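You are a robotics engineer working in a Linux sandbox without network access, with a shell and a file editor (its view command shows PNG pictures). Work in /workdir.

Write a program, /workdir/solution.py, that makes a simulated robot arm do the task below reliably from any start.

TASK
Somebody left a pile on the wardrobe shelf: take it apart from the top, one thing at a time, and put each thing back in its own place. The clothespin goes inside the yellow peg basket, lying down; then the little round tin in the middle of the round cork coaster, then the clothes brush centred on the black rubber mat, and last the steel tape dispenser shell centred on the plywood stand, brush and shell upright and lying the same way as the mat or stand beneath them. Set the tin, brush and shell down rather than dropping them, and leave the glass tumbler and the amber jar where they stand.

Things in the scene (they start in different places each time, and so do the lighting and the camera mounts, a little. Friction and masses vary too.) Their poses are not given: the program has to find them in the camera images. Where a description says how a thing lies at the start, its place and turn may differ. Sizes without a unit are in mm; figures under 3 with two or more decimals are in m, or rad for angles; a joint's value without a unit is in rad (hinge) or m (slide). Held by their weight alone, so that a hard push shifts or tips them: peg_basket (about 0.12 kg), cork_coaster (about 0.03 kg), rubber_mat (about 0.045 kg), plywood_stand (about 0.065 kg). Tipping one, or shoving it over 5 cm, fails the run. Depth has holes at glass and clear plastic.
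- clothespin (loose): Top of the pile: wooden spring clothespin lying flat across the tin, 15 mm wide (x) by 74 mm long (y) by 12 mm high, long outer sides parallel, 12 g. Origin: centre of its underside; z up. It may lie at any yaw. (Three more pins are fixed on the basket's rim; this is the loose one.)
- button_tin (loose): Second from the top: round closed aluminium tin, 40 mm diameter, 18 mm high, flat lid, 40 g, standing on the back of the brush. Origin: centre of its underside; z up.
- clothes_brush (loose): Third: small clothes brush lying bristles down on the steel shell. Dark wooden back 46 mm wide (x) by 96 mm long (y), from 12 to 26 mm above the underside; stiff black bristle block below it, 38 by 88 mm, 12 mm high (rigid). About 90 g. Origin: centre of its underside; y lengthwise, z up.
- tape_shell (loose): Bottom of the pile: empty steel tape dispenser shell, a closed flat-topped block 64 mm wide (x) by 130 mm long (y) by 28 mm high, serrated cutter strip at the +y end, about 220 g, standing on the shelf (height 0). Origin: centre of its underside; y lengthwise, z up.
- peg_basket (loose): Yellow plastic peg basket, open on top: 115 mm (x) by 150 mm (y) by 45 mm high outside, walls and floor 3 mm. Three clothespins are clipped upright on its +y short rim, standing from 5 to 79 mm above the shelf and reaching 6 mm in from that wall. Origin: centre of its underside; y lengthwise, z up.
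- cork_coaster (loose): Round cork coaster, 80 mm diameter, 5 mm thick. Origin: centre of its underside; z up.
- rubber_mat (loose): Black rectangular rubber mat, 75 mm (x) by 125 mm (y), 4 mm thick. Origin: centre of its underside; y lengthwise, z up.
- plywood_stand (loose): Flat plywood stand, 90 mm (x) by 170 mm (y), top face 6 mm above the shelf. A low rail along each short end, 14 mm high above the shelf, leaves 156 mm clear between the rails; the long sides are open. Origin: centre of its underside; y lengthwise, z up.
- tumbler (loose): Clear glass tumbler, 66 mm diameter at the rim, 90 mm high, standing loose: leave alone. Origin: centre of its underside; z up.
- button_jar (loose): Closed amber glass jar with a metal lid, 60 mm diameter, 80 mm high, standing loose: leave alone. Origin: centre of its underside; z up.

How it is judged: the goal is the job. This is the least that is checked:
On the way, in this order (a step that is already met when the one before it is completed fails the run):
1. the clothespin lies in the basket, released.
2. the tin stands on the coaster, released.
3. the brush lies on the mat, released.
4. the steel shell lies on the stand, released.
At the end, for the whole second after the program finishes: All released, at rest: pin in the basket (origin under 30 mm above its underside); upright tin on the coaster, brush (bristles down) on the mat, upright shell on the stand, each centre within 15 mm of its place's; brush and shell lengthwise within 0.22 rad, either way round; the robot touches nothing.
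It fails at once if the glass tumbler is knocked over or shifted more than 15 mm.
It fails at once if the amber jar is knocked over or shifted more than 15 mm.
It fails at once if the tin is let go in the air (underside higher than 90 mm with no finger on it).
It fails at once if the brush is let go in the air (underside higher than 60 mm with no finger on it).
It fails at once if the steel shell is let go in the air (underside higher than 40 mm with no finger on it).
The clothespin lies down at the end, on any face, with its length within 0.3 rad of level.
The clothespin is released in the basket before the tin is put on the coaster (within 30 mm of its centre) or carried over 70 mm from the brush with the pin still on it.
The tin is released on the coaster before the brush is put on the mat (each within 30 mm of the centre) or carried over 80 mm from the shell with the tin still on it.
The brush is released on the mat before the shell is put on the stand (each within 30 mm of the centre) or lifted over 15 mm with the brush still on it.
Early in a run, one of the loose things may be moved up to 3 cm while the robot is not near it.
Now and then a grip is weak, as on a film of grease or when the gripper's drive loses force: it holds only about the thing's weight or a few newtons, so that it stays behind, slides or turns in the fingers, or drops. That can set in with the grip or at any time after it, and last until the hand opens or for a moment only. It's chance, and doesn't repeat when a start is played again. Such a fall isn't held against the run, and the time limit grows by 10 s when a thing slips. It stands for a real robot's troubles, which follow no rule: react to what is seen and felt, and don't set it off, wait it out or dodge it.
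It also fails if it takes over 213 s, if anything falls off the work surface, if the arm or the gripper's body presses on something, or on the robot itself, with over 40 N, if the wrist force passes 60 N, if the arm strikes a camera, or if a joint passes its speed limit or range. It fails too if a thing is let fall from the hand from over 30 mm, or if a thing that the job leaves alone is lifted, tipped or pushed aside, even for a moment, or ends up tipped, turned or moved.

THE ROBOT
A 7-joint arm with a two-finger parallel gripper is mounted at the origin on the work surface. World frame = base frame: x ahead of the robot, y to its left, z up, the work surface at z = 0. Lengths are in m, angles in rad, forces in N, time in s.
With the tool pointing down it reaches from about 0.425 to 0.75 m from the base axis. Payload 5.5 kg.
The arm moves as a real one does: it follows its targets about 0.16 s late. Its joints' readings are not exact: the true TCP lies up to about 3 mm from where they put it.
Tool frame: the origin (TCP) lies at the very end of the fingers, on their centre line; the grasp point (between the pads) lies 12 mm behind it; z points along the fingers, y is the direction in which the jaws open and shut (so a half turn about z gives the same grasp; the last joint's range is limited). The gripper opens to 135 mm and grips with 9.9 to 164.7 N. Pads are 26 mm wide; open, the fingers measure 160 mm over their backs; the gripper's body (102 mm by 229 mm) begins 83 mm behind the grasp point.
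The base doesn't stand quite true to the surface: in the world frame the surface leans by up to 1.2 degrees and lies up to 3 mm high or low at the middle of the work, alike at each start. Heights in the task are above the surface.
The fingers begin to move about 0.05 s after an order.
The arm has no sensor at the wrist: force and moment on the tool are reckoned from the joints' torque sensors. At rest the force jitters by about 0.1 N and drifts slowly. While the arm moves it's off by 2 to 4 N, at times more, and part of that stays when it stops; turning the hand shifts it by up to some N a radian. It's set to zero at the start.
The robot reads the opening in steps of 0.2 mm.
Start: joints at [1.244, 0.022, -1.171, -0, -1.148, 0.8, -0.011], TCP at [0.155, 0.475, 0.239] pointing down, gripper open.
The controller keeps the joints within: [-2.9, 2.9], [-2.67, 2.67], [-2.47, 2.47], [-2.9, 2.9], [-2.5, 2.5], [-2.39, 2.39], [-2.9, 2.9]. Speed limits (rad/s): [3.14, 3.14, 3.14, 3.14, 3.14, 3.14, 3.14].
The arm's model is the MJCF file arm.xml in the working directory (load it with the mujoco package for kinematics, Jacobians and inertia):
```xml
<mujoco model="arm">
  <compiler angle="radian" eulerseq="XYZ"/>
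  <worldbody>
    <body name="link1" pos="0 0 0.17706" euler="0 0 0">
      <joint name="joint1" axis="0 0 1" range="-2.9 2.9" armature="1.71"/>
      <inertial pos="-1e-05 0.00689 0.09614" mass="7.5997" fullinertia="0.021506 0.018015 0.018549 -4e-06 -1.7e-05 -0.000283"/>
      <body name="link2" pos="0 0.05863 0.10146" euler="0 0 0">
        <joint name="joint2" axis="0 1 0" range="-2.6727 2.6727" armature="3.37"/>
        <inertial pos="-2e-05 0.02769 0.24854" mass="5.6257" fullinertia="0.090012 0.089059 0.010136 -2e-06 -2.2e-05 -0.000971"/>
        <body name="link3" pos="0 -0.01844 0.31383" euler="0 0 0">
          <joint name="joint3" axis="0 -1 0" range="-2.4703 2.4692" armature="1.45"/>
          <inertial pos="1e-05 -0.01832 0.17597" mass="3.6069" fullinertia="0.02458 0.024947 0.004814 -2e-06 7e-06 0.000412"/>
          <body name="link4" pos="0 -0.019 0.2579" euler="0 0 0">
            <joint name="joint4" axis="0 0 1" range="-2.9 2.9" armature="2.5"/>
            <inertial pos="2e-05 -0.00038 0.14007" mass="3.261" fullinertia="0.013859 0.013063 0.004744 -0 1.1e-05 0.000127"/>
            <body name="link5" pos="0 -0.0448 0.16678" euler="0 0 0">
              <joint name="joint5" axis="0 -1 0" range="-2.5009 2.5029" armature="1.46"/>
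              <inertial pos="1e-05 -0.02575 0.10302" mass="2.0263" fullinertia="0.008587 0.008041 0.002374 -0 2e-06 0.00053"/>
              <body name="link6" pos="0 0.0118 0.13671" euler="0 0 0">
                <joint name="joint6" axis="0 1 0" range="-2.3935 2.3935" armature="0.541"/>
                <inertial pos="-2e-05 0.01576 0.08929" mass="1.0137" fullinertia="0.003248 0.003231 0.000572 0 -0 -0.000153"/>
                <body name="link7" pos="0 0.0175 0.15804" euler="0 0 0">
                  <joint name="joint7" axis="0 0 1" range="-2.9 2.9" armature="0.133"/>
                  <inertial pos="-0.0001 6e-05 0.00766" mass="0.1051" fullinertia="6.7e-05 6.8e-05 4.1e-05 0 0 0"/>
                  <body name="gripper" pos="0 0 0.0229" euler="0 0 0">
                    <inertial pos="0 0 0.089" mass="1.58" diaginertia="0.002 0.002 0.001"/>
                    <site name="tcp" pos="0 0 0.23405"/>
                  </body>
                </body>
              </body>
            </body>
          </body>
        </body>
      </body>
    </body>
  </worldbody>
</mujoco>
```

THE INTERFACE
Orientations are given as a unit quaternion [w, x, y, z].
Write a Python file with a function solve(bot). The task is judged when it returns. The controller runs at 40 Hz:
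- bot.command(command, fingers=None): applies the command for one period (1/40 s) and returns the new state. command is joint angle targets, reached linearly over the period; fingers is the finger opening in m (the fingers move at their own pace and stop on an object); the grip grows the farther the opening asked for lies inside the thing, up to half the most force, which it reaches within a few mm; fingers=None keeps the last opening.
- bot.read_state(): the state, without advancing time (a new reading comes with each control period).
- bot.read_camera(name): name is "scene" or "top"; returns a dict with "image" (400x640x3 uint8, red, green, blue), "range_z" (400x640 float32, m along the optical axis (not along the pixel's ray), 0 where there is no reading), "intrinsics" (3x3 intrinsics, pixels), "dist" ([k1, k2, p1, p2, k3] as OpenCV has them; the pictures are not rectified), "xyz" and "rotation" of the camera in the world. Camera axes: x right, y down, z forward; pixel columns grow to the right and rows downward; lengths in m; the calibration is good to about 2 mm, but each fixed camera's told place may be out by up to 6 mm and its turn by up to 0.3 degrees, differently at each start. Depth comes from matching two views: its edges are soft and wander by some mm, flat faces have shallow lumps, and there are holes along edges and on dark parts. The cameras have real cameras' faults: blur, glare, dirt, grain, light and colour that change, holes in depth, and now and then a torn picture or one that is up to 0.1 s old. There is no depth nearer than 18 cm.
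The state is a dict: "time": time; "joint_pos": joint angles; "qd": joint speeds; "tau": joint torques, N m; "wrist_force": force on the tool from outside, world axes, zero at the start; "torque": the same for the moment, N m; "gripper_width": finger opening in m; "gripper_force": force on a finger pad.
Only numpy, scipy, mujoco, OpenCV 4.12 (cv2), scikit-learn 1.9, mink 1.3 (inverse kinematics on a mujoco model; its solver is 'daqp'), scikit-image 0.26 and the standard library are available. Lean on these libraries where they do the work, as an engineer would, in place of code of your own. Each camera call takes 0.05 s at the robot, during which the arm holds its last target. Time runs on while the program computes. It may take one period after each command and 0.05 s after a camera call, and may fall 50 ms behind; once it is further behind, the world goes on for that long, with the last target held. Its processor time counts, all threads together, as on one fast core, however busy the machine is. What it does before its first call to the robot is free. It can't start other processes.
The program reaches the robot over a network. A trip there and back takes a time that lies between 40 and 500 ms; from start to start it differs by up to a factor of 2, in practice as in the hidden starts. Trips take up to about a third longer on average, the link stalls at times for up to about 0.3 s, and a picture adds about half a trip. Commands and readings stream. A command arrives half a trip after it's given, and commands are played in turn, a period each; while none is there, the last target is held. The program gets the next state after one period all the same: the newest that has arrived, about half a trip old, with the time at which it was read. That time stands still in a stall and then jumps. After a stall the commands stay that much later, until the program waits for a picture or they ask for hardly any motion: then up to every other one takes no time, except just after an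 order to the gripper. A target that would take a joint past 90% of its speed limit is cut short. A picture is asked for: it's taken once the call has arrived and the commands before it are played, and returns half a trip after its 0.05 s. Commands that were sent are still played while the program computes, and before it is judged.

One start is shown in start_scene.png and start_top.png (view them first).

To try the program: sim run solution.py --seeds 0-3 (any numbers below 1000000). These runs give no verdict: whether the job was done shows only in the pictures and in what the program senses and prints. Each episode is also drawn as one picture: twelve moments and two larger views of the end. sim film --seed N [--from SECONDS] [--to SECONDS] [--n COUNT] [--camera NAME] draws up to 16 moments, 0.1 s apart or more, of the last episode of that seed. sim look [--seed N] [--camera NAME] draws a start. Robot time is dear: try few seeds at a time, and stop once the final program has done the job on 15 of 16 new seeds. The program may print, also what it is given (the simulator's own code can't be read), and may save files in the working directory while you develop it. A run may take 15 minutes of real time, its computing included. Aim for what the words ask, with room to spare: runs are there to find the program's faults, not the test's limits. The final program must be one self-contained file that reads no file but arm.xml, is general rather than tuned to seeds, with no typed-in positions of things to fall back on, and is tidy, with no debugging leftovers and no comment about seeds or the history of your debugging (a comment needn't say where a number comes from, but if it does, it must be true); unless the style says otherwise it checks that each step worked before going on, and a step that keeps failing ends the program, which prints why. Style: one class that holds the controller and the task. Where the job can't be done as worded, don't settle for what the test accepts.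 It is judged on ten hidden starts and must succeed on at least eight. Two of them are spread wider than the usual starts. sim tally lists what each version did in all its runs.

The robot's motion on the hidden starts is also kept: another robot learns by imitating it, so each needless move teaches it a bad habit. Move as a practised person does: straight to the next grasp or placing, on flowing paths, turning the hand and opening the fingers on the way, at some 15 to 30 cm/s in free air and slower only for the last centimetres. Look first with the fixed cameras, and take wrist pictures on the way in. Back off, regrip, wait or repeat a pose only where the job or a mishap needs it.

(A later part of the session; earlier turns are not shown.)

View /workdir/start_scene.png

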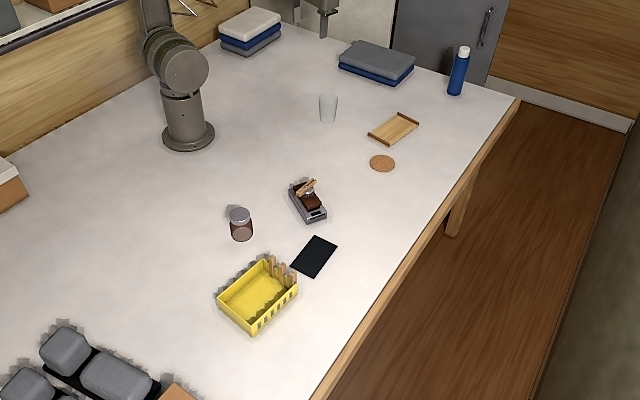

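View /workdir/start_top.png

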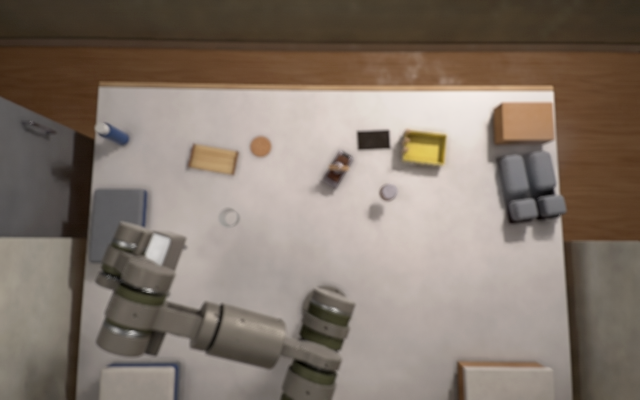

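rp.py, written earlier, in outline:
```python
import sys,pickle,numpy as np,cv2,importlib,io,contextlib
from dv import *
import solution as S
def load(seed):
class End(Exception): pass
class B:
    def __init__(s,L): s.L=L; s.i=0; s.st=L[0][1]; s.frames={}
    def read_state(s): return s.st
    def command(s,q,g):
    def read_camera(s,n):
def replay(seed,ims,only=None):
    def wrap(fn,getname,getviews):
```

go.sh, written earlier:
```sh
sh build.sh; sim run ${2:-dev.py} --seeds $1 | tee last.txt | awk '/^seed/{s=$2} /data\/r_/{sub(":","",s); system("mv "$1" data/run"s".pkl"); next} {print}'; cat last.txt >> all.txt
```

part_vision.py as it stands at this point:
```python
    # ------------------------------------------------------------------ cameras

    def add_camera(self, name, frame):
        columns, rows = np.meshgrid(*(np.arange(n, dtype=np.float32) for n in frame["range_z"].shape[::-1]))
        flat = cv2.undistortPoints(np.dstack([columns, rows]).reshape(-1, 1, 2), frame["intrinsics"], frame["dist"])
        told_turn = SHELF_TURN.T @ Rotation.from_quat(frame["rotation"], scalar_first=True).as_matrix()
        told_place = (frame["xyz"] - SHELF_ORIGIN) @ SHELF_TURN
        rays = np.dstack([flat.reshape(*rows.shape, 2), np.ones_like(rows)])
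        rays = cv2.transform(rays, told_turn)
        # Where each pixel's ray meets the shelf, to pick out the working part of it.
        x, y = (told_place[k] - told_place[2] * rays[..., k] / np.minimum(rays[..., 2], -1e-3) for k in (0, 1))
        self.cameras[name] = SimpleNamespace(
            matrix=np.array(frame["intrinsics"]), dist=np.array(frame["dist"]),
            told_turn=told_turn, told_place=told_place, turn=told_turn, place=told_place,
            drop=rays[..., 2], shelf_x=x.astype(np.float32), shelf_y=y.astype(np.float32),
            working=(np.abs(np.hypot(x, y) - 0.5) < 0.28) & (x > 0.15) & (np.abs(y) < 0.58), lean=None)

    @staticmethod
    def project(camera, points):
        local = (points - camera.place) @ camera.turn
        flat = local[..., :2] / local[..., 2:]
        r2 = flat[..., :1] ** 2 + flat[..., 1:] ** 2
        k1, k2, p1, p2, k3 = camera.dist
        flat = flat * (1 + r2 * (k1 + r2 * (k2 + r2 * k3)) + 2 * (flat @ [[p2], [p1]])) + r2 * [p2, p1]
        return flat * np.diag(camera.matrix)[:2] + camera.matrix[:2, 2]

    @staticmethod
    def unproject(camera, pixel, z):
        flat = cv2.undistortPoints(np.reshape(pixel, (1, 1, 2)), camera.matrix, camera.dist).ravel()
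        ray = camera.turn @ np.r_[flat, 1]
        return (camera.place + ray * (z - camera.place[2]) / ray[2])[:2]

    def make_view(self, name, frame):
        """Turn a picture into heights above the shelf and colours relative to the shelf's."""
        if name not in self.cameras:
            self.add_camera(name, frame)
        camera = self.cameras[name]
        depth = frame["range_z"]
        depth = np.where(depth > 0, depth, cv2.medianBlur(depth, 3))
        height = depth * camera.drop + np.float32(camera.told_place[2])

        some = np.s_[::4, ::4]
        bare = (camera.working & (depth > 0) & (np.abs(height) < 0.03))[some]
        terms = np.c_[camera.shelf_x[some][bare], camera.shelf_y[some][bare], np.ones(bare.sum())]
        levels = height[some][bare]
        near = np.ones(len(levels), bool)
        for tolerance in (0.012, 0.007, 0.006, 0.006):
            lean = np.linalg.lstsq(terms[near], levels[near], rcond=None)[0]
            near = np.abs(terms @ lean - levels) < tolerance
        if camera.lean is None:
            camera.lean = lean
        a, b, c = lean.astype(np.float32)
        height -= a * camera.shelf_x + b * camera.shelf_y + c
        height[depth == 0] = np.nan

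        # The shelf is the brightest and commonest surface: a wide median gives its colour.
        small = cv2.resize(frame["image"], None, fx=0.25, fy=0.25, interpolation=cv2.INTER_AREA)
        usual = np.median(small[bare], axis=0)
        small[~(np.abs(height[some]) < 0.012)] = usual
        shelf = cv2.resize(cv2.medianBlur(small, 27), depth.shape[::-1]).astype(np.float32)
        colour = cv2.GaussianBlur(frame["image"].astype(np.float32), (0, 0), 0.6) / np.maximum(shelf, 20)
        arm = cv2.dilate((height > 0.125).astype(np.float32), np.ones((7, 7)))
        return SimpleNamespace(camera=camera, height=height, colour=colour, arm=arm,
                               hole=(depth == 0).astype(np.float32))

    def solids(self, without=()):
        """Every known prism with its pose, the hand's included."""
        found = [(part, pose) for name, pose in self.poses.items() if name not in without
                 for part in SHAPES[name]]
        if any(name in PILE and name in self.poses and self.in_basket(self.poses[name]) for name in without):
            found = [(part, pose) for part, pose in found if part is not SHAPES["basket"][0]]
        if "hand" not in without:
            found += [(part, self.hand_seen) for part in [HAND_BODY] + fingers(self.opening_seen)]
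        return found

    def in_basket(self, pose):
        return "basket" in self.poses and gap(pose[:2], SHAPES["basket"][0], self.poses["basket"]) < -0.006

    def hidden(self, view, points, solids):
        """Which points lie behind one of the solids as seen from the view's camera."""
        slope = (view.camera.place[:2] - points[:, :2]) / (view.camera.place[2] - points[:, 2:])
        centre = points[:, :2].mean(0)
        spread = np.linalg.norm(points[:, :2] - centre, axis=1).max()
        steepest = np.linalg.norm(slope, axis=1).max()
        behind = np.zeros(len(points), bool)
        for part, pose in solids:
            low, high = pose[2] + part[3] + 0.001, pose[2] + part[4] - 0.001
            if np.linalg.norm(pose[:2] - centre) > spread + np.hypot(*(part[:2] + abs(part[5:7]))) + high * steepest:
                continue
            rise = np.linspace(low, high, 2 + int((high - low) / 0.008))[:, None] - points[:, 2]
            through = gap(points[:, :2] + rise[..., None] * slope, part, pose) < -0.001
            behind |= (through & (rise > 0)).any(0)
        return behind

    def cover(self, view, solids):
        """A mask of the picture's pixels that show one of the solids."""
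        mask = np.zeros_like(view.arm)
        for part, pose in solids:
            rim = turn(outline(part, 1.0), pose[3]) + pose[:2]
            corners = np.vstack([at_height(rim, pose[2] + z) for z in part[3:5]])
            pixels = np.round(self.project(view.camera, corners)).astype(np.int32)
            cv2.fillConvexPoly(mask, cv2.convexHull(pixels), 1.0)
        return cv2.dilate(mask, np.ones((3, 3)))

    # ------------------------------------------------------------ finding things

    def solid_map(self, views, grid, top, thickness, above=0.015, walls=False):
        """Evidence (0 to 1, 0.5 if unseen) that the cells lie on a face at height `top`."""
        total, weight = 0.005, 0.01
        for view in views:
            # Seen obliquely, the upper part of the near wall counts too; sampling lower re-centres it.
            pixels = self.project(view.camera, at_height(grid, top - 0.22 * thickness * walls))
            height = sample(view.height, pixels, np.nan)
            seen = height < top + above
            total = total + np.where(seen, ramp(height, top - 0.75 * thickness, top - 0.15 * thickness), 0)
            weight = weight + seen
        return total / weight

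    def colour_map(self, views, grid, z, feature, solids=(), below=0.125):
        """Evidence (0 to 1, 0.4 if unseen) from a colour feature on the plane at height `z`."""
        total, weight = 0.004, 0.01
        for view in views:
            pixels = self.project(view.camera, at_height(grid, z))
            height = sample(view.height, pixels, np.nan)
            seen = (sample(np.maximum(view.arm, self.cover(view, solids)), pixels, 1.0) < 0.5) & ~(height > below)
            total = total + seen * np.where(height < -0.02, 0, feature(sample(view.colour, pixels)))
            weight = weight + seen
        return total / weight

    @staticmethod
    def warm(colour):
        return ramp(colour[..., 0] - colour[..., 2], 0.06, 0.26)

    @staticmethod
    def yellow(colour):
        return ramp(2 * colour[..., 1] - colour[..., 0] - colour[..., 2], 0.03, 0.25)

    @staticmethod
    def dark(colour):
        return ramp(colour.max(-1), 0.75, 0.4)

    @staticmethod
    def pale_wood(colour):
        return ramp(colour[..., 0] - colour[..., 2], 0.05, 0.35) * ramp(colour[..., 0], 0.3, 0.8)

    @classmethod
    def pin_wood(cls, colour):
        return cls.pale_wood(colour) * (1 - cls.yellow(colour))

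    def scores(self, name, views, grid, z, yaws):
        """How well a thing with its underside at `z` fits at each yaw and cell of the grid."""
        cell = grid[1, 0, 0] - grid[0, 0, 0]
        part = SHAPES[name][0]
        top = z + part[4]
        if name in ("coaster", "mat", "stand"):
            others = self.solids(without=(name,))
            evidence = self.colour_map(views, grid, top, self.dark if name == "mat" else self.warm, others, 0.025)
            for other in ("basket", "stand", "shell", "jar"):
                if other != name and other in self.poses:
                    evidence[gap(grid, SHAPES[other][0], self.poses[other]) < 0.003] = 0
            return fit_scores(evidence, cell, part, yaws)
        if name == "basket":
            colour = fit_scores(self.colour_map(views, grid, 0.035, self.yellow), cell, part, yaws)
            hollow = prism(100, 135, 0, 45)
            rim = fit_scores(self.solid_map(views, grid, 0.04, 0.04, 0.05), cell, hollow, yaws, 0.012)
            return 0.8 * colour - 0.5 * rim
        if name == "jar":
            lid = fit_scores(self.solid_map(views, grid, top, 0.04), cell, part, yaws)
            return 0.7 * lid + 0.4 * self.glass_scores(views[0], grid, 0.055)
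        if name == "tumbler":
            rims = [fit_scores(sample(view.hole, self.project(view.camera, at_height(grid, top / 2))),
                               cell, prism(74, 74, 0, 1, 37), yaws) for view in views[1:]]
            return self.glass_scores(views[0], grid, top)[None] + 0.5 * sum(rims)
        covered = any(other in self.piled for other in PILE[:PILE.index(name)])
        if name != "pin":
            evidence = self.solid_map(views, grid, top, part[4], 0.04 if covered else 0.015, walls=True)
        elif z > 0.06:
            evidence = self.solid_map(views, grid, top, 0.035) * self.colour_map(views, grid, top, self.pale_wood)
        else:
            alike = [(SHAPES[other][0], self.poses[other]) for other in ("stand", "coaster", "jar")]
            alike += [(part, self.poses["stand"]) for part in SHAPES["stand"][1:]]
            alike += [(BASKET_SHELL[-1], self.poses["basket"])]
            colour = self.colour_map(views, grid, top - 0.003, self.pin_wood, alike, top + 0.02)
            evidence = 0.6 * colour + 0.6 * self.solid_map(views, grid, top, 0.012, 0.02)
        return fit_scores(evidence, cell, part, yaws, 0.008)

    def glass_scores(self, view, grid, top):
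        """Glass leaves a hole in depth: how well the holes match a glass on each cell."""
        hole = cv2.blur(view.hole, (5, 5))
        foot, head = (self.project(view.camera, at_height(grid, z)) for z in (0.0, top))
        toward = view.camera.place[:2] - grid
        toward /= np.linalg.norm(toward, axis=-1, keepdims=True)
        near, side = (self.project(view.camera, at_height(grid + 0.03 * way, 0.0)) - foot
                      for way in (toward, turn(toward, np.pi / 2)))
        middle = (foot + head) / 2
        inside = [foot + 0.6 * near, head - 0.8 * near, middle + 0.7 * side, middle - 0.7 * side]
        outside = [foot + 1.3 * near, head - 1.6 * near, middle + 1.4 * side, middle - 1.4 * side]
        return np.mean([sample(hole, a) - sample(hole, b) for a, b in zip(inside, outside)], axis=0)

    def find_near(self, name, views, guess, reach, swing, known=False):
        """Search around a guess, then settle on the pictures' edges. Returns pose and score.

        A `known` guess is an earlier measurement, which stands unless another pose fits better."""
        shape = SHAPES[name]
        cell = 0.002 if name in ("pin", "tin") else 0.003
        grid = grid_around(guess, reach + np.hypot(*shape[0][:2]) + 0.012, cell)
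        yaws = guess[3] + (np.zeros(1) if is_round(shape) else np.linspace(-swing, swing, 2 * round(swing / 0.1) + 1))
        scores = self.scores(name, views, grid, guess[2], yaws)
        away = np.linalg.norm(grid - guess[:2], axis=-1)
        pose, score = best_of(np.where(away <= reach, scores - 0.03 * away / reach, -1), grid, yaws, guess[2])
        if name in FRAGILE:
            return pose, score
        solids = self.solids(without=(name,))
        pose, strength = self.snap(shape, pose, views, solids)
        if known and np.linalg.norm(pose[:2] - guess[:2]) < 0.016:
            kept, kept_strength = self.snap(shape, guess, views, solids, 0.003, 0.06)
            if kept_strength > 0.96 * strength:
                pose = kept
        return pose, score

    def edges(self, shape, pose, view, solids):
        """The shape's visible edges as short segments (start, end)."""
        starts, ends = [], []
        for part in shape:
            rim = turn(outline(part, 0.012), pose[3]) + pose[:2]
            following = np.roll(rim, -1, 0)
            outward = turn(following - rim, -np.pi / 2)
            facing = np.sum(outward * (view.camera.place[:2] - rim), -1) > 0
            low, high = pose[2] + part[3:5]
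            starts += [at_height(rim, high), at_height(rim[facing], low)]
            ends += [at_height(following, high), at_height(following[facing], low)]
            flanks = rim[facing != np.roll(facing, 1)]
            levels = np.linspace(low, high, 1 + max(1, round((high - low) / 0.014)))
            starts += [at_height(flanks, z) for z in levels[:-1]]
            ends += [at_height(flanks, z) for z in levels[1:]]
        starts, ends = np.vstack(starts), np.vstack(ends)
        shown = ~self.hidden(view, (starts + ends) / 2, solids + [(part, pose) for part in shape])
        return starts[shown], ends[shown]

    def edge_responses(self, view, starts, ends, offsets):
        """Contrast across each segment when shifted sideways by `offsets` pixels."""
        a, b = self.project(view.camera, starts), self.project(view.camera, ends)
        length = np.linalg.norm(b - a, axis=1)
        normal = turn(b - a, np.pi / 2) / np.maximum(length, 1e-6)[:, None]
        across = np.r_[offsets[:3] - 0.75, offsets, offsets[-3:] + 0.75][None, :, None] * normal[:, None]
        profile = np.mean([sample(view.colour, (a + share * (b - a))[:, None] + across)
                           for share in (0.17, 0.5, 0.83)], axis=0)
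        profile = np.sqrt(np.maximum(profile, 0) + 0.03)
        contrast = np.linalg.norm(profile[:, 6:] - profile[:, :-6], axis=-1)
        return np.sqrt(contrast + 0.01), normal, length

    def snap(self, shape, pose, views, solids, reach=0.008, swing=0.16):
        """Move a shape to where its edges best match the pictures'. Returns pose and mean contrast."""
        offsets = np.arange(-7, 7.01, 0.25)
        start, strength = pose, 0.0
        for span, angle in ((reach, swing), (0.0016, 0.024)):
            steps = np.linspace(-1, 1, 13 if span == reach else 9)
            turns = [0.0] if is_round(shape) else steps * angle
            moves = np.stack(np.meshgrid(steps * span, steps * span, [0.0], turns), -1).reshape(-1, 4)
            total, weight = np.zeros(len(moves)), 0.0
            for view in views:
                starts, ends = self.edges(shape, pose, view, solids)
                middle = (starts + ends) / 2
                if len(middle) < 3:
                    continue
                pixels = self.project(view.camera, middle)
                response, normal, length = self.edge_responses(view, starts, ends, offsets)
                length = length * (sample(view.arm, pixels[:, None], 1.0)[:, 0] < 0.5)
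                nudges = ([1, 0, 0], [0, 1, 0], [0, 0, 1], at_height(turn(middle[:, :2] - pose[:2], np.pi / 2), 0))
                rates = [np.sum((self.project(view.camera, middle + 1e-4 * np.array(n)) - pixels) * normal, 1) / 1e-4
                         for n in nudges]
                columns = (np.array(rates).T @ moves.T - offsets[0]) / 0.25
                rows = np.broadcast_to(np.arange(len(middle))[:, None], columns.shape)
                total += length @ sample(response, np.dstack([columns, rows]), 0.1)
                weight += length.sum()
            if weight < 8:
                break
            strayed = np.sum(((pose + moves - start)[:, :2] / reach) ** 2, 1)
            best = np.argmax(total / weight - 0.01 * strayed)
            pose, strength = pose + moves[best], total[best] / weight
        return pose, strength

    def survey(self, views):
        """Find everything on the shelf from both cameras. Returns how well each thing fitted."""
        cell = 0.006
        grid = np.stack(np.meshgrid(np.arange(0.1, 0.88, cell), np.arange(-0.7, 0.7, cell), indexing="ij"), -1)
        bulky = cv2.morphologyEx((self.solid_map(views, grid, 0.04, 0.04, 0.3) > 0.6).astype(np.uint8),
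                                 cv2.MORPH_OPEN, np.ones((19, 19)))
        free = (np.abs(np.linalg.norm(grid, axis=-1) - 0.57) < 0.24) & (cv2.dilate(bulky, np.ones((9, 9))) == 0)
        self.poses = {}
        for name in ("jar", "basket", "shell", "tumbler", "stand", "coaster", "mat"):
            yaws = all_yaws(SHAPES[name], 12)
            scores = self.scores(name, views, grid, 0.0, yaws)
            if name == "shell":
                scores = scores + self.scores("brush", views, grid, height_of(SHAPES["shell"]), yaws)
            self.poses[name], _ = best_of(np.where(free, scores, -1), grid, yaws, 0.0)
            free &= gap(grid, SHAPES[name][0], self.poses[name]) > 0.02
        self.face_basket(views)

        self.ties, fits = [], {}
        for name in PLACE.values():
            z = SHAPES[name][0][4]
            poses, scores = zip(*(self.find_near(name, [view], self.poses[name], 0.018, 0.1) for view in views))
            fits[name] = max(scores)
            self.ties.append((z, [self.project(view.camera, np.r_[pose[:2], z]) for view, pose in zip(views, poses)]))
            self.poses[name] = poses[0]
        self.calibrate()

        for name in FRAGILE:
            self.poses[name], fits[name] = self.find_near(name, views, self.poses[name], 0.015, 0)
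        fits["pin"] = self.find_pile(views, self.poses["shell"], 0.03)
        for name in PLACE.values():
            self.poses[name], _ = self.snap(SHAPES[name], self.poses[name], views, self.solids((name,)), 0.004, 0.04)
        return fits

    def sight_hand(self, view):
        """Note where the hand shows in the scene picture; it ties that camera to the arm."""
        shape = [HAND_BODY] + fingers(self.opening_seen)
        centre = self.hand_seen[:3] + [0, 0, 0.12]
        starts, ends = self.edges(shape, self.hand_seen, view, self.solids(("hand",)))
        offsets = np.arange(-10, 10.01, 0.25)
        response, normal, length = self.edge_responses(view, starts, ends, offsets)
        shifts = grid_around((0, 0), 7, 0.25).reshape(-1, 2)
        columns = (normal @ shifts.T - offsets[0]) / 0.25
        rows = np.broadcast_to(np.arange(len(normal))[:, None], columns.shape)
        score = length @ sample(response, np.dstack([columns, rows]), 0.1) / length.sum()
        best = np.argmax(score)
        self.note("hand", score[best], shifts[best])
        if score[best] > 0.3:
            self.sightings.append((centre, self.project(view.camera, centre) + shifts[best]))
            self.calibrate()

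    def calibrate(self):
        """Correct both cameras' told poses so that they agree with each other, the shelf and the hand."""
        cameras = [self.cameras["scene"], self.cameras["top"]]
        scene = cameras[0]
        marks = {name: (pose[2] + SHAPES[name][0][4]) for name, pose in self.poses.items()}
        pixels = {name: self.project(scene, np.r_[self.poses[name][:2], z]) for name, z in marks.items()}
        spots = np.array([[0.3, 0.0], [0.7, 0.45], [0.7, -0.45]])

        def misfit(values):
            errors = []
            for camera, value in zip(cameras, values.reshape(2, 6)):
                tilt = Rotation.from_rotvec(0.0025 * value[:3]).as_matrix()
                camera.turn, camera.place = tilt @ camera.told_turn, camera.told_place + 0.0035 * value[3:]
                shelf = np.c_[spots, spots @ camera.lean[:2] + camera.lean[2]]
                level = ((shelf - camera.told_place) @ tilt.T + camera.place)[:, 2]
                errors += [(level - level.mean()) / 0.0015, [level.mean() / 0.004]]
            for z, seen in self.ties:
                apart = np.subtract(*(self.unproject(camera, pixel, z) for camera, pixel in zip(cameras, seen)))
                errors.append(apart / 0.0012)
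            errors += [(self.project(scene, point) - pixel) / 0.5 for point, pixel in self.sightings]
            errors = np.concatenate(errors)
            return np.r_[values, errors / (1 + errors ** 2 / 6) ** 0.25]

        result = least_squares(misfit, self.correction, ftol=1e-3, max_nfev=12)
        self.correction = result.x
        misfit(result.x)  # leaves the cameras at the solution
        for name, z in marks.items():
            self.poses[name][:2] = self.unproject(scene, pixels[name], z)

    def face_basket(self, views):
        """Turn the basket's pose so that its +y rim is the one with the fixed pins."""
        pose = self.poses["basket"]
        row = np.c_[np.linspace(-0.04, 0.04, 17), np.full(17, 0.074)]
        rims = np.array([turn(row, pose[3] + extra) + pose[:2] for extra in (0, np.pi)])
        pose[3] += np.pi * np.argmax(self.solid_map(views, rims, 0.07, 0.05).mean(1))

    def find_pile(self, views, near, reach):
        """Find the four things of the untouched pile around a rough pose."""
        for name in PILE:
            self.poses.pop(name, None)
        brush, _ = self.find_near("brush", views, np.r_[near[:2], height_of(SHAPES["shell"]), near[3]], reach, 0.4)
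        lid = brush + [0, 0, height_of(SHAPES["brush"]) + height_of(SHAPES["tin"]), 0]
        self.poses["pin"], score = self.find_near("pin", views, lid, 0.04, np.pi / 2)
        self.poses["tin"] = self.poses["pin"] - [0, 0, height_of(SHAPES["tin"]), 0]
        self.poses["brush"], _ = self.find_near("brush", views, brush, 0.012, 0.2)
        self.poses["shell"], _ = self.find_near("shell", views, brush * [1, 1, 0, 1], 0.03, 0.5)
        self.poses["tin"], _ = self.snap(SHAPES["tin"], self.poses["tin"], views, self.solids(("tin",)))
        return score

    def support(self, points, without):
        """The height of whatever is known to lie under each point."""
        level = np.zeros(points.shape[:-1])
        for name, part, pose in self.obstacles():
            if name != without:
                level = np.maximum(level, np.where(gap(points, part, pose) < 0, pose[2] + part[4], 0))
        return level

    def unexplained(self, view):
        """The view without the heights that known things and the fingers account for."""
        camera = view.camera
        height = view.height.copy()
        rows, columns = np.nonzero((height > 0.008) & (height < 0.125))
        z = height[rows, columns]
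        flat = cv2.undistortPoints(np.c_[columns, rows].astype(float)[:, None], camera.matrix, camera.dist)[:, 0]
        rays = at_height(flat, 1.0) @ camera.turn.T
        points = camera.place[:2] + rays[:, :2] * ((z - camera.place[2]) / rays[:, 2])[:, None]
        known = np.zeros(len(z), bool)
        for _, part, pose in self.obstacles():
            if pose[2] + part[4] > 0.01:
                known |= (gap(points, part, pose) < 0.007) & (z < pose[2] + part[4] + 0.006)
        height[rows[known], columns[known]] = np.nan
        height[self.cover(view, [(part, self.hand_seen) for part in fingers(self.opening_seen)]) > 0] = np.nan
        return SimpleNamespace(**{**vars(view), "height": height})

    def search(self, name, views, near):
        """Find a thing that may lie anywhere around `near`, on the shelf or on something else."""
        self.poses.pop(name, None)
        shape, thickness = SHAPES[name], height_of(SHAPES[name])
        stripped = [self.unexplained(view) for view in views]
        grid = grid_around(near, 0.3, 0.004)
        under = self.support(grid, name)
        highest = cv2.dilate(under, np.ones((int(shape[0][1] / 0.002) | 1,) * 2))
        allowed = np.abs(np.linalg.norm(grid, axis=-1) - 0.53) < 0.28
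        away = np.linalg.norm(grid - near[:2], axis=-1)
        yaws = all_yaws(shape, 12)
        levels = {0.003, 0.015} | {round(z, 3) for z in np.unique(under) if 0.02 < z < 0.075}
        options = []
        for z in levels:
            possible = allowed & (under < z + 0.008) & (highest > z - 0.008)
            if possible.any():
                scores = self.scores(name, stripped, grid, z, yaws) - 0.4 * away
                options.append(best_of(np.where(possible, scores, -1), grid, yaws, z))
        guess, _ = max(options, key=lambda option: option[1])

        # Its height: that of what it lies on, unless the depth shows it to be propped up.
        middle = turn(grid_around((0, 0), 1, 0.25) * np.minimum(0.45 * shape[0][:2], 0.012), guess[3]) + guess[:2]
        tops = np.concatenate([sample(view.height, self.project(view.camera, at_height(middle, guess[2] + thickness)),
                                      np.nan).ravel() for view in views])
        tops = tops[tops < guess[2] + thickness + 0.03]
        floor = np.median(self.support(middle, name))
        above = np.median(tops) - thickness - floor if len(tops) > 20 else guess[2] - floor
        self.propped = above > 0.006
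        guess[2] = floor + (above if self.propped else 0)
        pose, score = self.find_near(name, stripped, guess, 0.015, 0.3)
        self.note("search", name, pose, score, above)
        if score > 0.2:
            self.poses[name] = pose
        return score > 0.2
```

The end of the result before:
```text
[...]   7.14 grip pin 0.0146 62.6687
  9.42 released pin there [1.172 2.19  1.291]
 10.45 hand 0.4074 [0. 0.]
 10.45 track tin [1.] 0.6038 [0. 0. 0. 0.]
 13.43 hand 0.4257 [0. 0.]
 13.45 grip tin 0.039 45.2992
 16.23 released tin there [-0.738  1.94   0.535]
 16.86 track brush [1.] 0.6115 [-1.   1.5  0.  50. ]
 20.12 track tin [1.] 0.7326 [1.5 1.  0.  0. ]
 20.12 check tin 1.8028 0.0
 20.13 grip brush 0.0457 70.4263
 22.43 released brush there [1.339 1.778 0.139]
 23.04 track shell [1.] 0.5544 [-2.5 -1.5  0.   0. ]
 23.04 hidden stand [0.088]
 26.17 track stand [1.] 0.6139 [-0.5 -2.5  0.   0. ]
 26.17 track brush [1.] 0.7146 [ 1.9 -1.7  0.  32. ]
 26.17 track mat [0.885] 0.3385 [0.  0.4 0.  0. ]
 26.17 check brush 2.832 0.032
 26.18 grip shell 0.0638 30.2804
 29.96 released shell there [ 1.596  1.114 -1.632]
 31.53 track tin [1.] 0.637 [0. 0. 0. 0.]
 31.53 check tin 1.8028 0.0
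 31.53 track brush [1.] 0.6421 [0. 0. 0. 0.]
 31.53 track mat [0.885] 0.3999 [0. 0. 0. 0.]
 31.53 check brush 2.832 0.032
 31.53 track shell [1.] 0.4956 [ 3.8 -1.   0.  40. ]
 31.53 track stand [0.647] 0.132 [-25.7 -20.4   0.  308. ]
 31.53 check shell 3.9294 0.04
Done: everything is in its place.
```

```bash
cd /workdir; python - <<'E'
s=open('part_vision.py').read()
s=s.replace('''if known and np.linalg.norm(pose[:2] - guess[:2]) < 0.016:''','''if known and (name in FLOOR or np.linalg.norm(pose[:2] - guess[:2]) < 0.016):''')
s=s.replace('''if other != name and other in self.poses:''','''if other != name and other in self.poses and other not in self.placed:''')
open('part_vision.py','w').write(s)
E
sh go.sh 2-7 | grep -v ' hand '
```

```text
seed 2: ran (33.17 s, 1.19 s of it while the program computed)
  peaks (forces smoothed over 0.04 s; joint_speed as a share of its limit): {'wrist_N': 8.77, 'joint_speed': 0.26}
  printed:
      0.78 {'basket': 0.69, 'coaster': 0.82, 'mat': 0.91, 'stand': 0.84, 'tumbler': 1.12, 'jar': 0.73, 'pin': 0.42}
      4.27 track pin [1.] 0.5292 [ 0.8  1.2  0.  -6. ]
      6.68 grip pin 0.0143 82.3555
      8.78 released pin there [ 0.9965 -1.8649  0.051 ]
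      9.22 track tin [1.] 0.4897 [ 0.6 -0.2  0.   0. ]
     12.16 grip tin 0.039 45.489
     14.98 released tin there [0.3099 0.6154 0.195 ]
     15.42 track brush [1.] 0.6639 [-1.   0.5  0.  20. ]
     15.42 track mat [1.] 0.8935 [ 9.  27.4  0.   0. ]
     18.97 track tin [1.] 0.715 [ 1.9 -1.1  0.   0. ]
     18.97 check tin 2.1954 0.0
     18.97 grip brush 0.0457 70.4273
     22.82 released brush there [ 0.3093 -0.8639  0.1598]
     23.27 track shell [1.] 0.4535 [  0.5  -0.5   0.  -10. ]
     27.75 track brush [1.] 0.7536 [ 2.5  2.5  0.  10. ]
     27.75 check brush 3.5355 0.01
     27.85 grip shell 0.0638 72.9414
     30.30 released shell there [-0.7508 -0.7257 -1.4103]
     31.62 track tin [1.] 0.7605 [0. 0. 0. 0.]
     31.62 check tin 2.1954 0.0
     31.62 track brush [1.] 0.7111 [0.  0.5 0.  0. ]
     31.62 track mat [1.] 0.3863 [0. 0. 0. 0.]
     31.62 check brush 3.9051 0.01
     31.62 track shell [0.8846] 0.4871 [ 3.   0.5  0.  30. ]
     31.62 track stand [0.6471] 0.2439 [0.5 0.  0.  0. ]
     31.62 check shell 3.0414 0.03
    Done: everything is in its place.
seed 3: ran (31.48 s, 1.08 s of it while the program computed)
  peaks (forces smoothed over 0.04 s; joint_speed as a share of its limit): {'wrist_N': 9.15, 'joint_speed': 0.62}
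  printed:
      0.61 {'basket': 0.62, 'coaster': 0.84, 'mat': 0.91, 'stand': 0.82, 'tumbler': 1.11, 'jar': 0.69, 'pin': 0.42}
      5.06 track pin [1.] 0.5662 [-0.5  0.5  0.  30. ]
      7.32 track basket [0.5556 0.4167] 0.4675 [-14.9   1.1   0.  -78. ]
      7.47 grip pin 0.015 0.4466
      9.55 released pin there [-1.8835 -1.0941 -0.568 ]
      9.92 track tumbler [1.] 0.6389 [-21.  24.   0.   0.]
      9.92 track tin [1.] 0.6984 [1.5 0.5 0.  0. ]
     12.76 grip tin 0.039 45.788
     15.11 released tin there [-2.1449 -0.5266 -2.0395]
     15.51 track tumbler [1.] 0.8555 [ 18. -24.   0.   0.]
     15.51 track brush [1.] 0.7788 [  0.   -0.5   0.  -10. ]
     18.80 track tin [1.] 0.7275 [1.  0.5 0.  0. ]
     18.80 check tin 1.118 0.0
     18.88 grip brush 0.046 8.2827
     21.99 released brush there [-2.6481 -7.4733  4.5667]
     22.38 track shell [1.] 0.629 [0.5 0.5 0.  0. ]
     26.29 track brush [1.] 0.6438 [ 3.8 -2.7  0.  34. ]
     26.29 check brush 4.6615 0.034
     26.39 grip shell 0.0638 72.6048
     28.72 released shell there [-1.6756 -3.3609 -3.1814]
     29.99 track tin [1.] 0.7495 [0. 0. 0. 0.]
     29.99 check tin 1.118 0.0
     29.99 track shell [0.9231] 0.5819 [ -0.5  -0.5   0.  -10. ]
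     29.99 track stand [0.8235] 0.258 [-0.5  0.   0.   0. ]
     29.99 check shell 0.5 0.01
    Done: everything is in its place.
seed 4: ran (33.48 s, 1.11 s of it while the program computed)
  peaks (forces smoothed over 0.04 s; joint_speed as a share of its limit): {'wrist_N': 9.69, 'joint_speed': 0.24}
  printed:
      0.78 {'basket': 0.69, 'coaster': 0.83, 'mat': 0.81, 'stand': 0.78, 'tumbler': 1.1, 'jar': 0.74, 'pin': 0.28}
      4.60 track pin [1.] 0.4874 [0. 0. 0. 0.]
      6.93 track basket [0.2222 1.    ] 0.6337 [-8.1 16.   0.   2.7]
      7.03 grip pin 0.0143 82.3575
      9.56 released pin there [ 1.7205 -0.3136  2.395 ]
     10.01 track tin [1.] 0.4829 [1.5 0.  0.  0. ]
     13.46 grip tin 0.039 45.9892
     16.09 released tin there [0.7672 0.8615 1.2381]
     16.54 track brush [1.] 0.5826 [0. 0. 0. 0.]
     20.23 track tin [1.] 0.6981 [0.1 1.7 0.  0. ]
     20.23 check tin 1.7029 0.0
     20.26 grip brush 0.0457 71.4404
     22.93 released brush there [ 2.0424  1.2428 -0.12  ]
     23.39 track shell [1.] 0.5223 [  0.   0.   0. -10.]
     26.93 track brush [1.] 0.733 [1.  1.5 0.  0. ]
     26.93 track mat [0.5769] 0.2701 [-1.5  1.   0.   0. ]
     26.93 check brush 2.5495 0.0
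     27.02 grip shell 0.0638 72.5626
     30.57 released shell there [ 2.8911  2.7013 -2.6999]
     31.98 track tin [1.] 0.7587 [0.  0.5 0.  0. ]
     31.98 check tin 2.2023 0.0
     31.98 track shell [0.8846] 0.5891 [-1.   3.8  0.  20. ]
     31.98 track stand [0.6471] 0.3125 [-1.6 -0.4  0.   6. ]
     31.98 check shell 4.2426 0.014
    Done: everything is in its place.
seed 5: ran (35.01 s, 1.23 s of it while the program computed)
  peaks (forces smoothed over 0.04 s; joint_speed as a share of its limit): {'wrist_N': 4.98, 'joint_speed': 0.4}
  printed:
      0.77 {'basket': 0.65, 'coaster': 0.84, 'mat': 0.86, 'stand': 0.83, 'tumbler': 1.1, 'jar': 0.71, 'pin': 0.32}
      5.34 track pin [0.8333] 0.4334 [ -1.5   0.9   0.  -12. ]
      7.36 grip pin 0.015 1.9246
     10.32 released pin there [ 1.6302 -1.4926 -0.1537]
     10.78 track tin [1.] 0.7348 [0.  0.5 0.  0. ]
     10.78 track coaster [1.] 0.7642 [ 18.8 -13.7   0.    0. ]
     14.67 grip tin 0.0393 28.4588
     17.10 released tin there [-0.5188 -1.6891  2.5565]
     17.65 track brush [1.] 0.7861 [-0.5  1.   0.   0. ]
     20.82 track tin [1.] 0.6758 [ 1.5 -2.5  0.   0. ]
     20.82 check tin 2.9155 0.0
     20.93 grip brush 0.0457 72.8954
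     24.40 released brush there [-1.8318 -3.4403 -0.2934]
     24.85 track shell [1.] 0.7145 [ 1.5  0.5  0.  30. ]
     29.17 track brush [1.] 0.6 [ 2.5 -1.   0.  10. ]
     29.17 track mat [0.8846] 0.3961 [-0.5  1.   0.   0. ]
     29.17 check brush 3.6056 0.01
     29.28 grip shell 0.0638 79.4794
     32.13 released shell there [-0.2488 -1.7679 -0.8628]
     33.47 track brush [1.] 0.6042 [ 1. -1.  0.  0.]
     33.47 track mat [0.8462] 0.3162 [0. 0. 0. 0.]
     33.47 check brush 5.0 0.01
     33.47 track shell [0.8462] 0.623 [ 0.5  0.7  0.  -6. ]
     33.47 track stand [0.6471] 0.2802 [0. 0. 0. 0.]
     33.47 check shell 0.8602 0.006
    Done: everything is in its place.
seed 6: ran (35.53 s, 1.01 s of it while the program computed)
  peaks (forces smoothed over 0.04 s; joint_speed as a share of its limit): {'wrist_N': 11.96, 'joint_speed': 0.27}
  printed:
      0.57 {'basket': 0.68, 'coaster': 0.82, 'mat': 0.91, 'stand': 0.79, 'tumbler': 1.13, 'jar': 0.74, 'pin': 0.37}
      5.29 track pin [1.] 0.3352 [0. 0. 0. 0.]
      7.39 track basket [1.] 0.4379 [-17.1  -8.9   0.   16. ]
      7.46 grip pin 0.0143 82.3447
     10.67 released pin there [-3.5048 -0.208   2.1144]
     11.01 track tin [1.] 0.6162 [0.5 0.  0.  0. ]
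     11.01 hidden coaster [0.]
     15.11 grip tin 0.039 46.0749
     19.31 released tin there [-0.4807  0.6432  1.162 ]
     19.77 track brush [1.] 0.7565 [ 0.   0.4  0.  -6. ]
     24.52 track tin [1.] 0.6396 [ 1.5 -3.   0.   0. ]
     24.52 track coaster [0.6875] 0.2515 [0. 0. 0. 0.]
     24.52 check tin 3.3541 0.0
     24.61 grip brush 0.0457 70.4196
     26.71 released brush there [-3.0338  0.041   0.442 ]
     27.06 track shell [1.] 0.6826 [-1.5  0.5  0.  20. ]
     27.06 hidden stand [0.0588]
     29.88 track brush [1.] 0.7305 [ 1.  -0.5  0.  40. ]
     29.88 track mat [0.8846] 0.3741 [-0.4  0.8  0.   0. ]
     29.88 check brush 1.9105 0.04
     29.99 grip shell 0.064 81.4046
     32.79 released shell there [-2.961   0.8992  0.7168]
     34.02 track brush [1.] 0.7363 [0. 0. 0. 0.]
     34.02 track mat [0.8846] 0.3186 [0. 0. 0. 0.]
     34.02 check brush 1.9105 0.04
     34.02 track shell [0.9231] 0.5607 [ 2.  -1.5  0.   0. ]
     34.02 track stand [0.8824] 0.2504 [ -0.5   1.3   0.  -10. ]
     34.02 check shell 3.7537 0.01
    Done: everything is in its place.
seed 7: ran (33.86 s, 1.09 s of it while the program computed)
  peaks (forces smoothed over 0.04 s; joint_speed as a share of its limit): {'wrist_N': 10.38, 'joint_speed': 0.37}
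  printed:
      0.88 {'basket': 0.73, 'coaster': 0.83, 'mat': 0.88, 'stand': 0.86, 'tumbler': 1.08, 'jar': 0.75, 'pin': 0.42}
      4.34 track pin [1.] 0.4352 [  0.   1.   0. -10.]
      6.51 grip pin 0.015 0.4043
      8.72 released pin there [-0.6608 -0.5743  1.4292]
      9.78 track tin [0. 1.] 0.7036 [-0.5 -0.5  0.   0. ]
     12.97 grip tin 0.039 45.2352
     16.11 released tin there [-1.846   1.1851  1.5144]
     16.68 track tumbler [1.] 0.8262 [-6. 12.  0.  0.]
     16.68 track brush [1.] 0.5716 [0. 0. 0. 0.]
     19.94 track tin [1.] 0.6399 [1.5 0.5 0.  0. ]
     19.94 check tin 1.5811 0.0
     20.04 grip brush 0.0457 70.415
     23.47 released brush there [-2.111   1.3755 -0.5938]
     24.00 track tumbler [1.] 0.9008 [  6. -15.   0.   0.]
     24.00 track shell [1.] 0.5354 [ 0.6 -1.4  0.  40. ]
     24.00 track stand [1.] 0.757 [22.7  8.   0.   0. ]
     28.23 track brush [1.] 0.7914 [ 1.5  1.8  0.  16. ]
     28.23 track mat [1.] 0.392 [-0.4  0.   0.   6. ]
     28.23 check brush 2.6173 0.01
     28.32 grip shell 0.0642 80.9165
     30.88 released shell there [-2.2912  2.0606 -1.3346]
     32.28 track tin [1.] 0.5836 [1. 0. 0. 0.]
     32.28 check tin 2.5495 0.0
     32.28 track brush [1.] 0.7282 [0. 0. 0. 0.]
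     32.28 track mat [1.] 0.3944 [0. 0. 0. 0.]
     32.28 check brush 2.6173 0.01
     32.28 track shell [1.] 0.6569 [ -0.4  -0.5   0.  -28. ]
     32.28 track stand [0.8235] 0.3473 [  1.   -0.5   0.  -10. ]
     32.28 check shell 1.4 0.018
    Done: everything is in its place.
seed 2 drawn, picture: /workdir/pics/film_31_2.png
seed 3 drawn, picture: /workdir/pics/film_31_3.png
seed 4 drawn, picture: /workdir/pics/film_31_4.png
seed 5 drawn, picture: /workdir/pics/film_31_5.png
seed 6 drawn, picture: /workdir/pics/film_31_6.png
seed 7 drawn, picture: /workdir/pics/film_31_7.png
6 run
```

View /workdir/pics/film_31_3.png

```bash
cd /workdir; cat > when.py <<'E'
from rp import *
for seed in sys.argv[1].split(','):
    L=load(seed); b=B(L); J=S.PileJob(b); J.note=lambda *a:None; J.survey([J.take_view('scene'),J.take_view('top')]); P0={k:v.copy() for k,v in J.poses.items()}
    print('seed',seed)
    for i in range(5):
        v=J.take_view('scene'); o=[]
        for n in('basket','coaster','mat','stand','tumbler','jar'):
            if J.visible(n,v)<.7: o.append(n+':?'); continue
            p,s=J.find_near(n,[v],P0[n],.04,.4,True); d=np.linalg.norm((p-P0[n])[:2])*1e3
            if d>5: o.append(f'{n}:{d:.0f}({s:.2f})')
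        print('  %.1f'%J.state['time'],*o)
E
OPENBLAS_NUM_THREADS=1 python when.py 0,1,2,3,4,5,6,7
```

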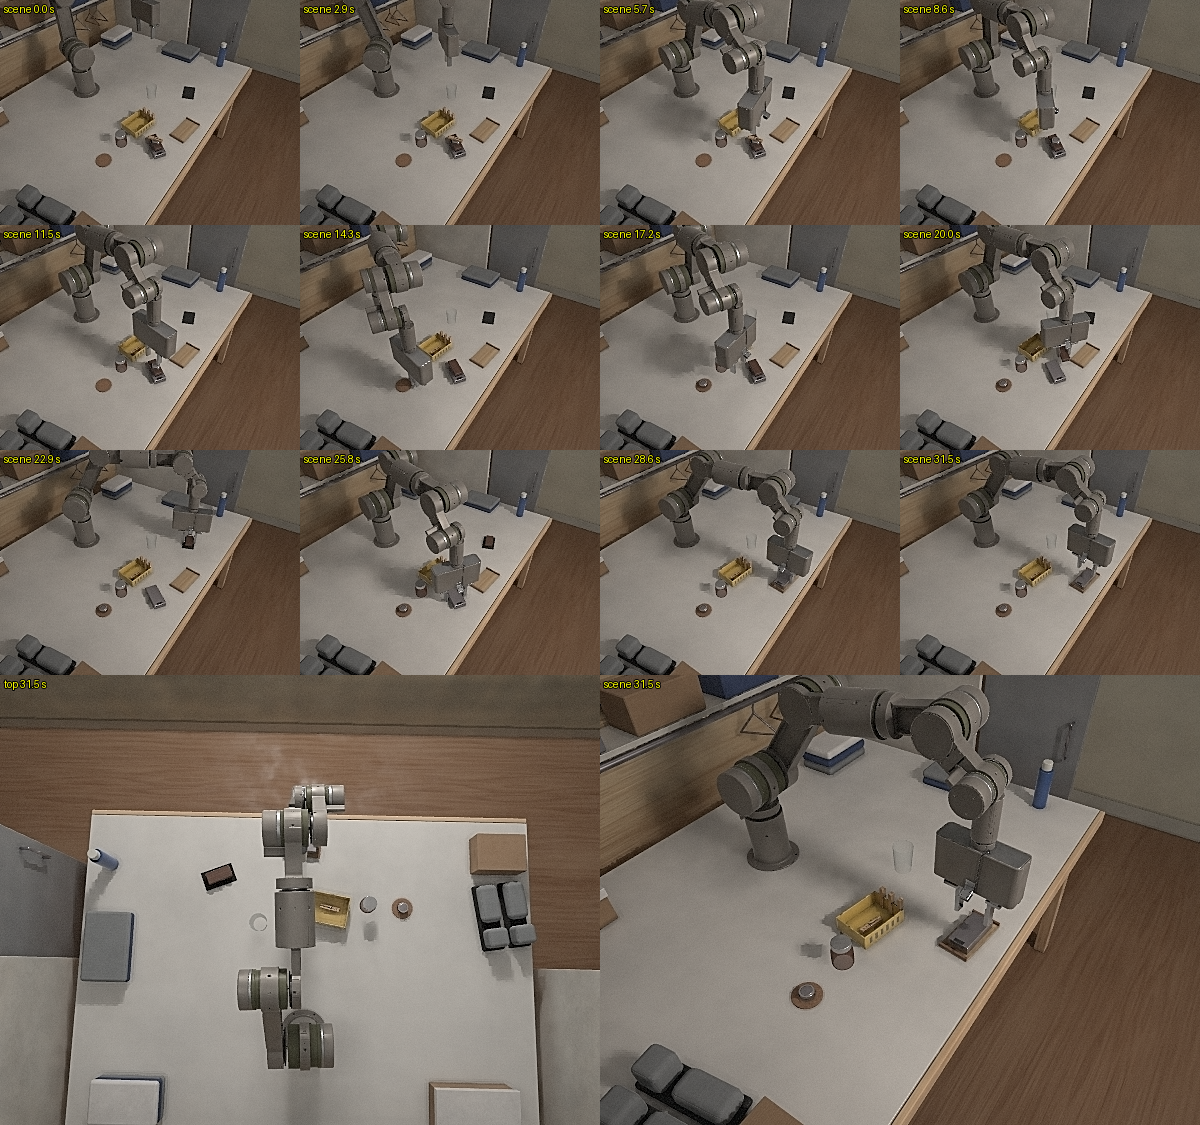

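```text
seed 0
  3.3
  5.3 coaster:16(0.77) jar:7(0.64)
  9.4 basket:? coaster:? mat:? tumbler:?
  13.3 coaster:16(0.74) tumbler:7(0.91)
  16.9 coaster:16(0.17) tumbler:?
seed 1
  5.1 tumbler:? jar:7(0.71)
  7.1 basket:20(0.49) tumbler:?
  10.4 basket:? jar:?
  13.4 basket:20(0.47) mat:? tumbler:?
  16.9 basket:20(0.47) coaster:? tumbler:6(0.88)
seed 2
  4.3 basket:? mat:29(0.89)
  6.2 basket:? mat:29(0.89)
  9.2 basket:? mat:29(0.89)
  12.1 basket:? mat:29(0.89)
  15.4 coaster:? mat:29(0.89) stand:? tumbler:?
seed 3
  5.1 basket:? tumbler:?
  7.0 basket:? tumbler:?
  9.9 basket:? tumbler:32(0.64)
  12.7 basket:? tumbler:?
  15.5 basket:20(0.41) coaster:?
seed 4
  4.6 basket:?
  6.5 basket:?
  10.0
  13.4 basket:?
  16.5 basket:21(0.30) coaster:? mat:? jar:?
seed 5
  5.3 coaster:23(0.79)
  7.3 coaster:23(0.79)
  10.8 basket:? coaster:23(0.76) mat:?
  14.6 coaster:23(0.78)
  17.6 basket:? coaster:? tumbler:? jar:6(0.69)
seed 6
  5.3 basket:20(0.44) jar:?
  7.4 basket:19(0.44) jar:?
  11.0 basket:? coaster:? jar:7(0.70)
  15.1 basket:21(0.40) jar:?
  19.8 basket:20(0.35) coaster:?
seed 7
  4.3 tumbler:?
  6.4 stand:24(0.74) tumbler:?
  9.3 basket:? coaster:? stand:? tumbler:?
  12.9 stand:24(0.75) tumbler:?
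  16.7 coaster:? stand:24(0.76) tumbler:13(0.82)
```

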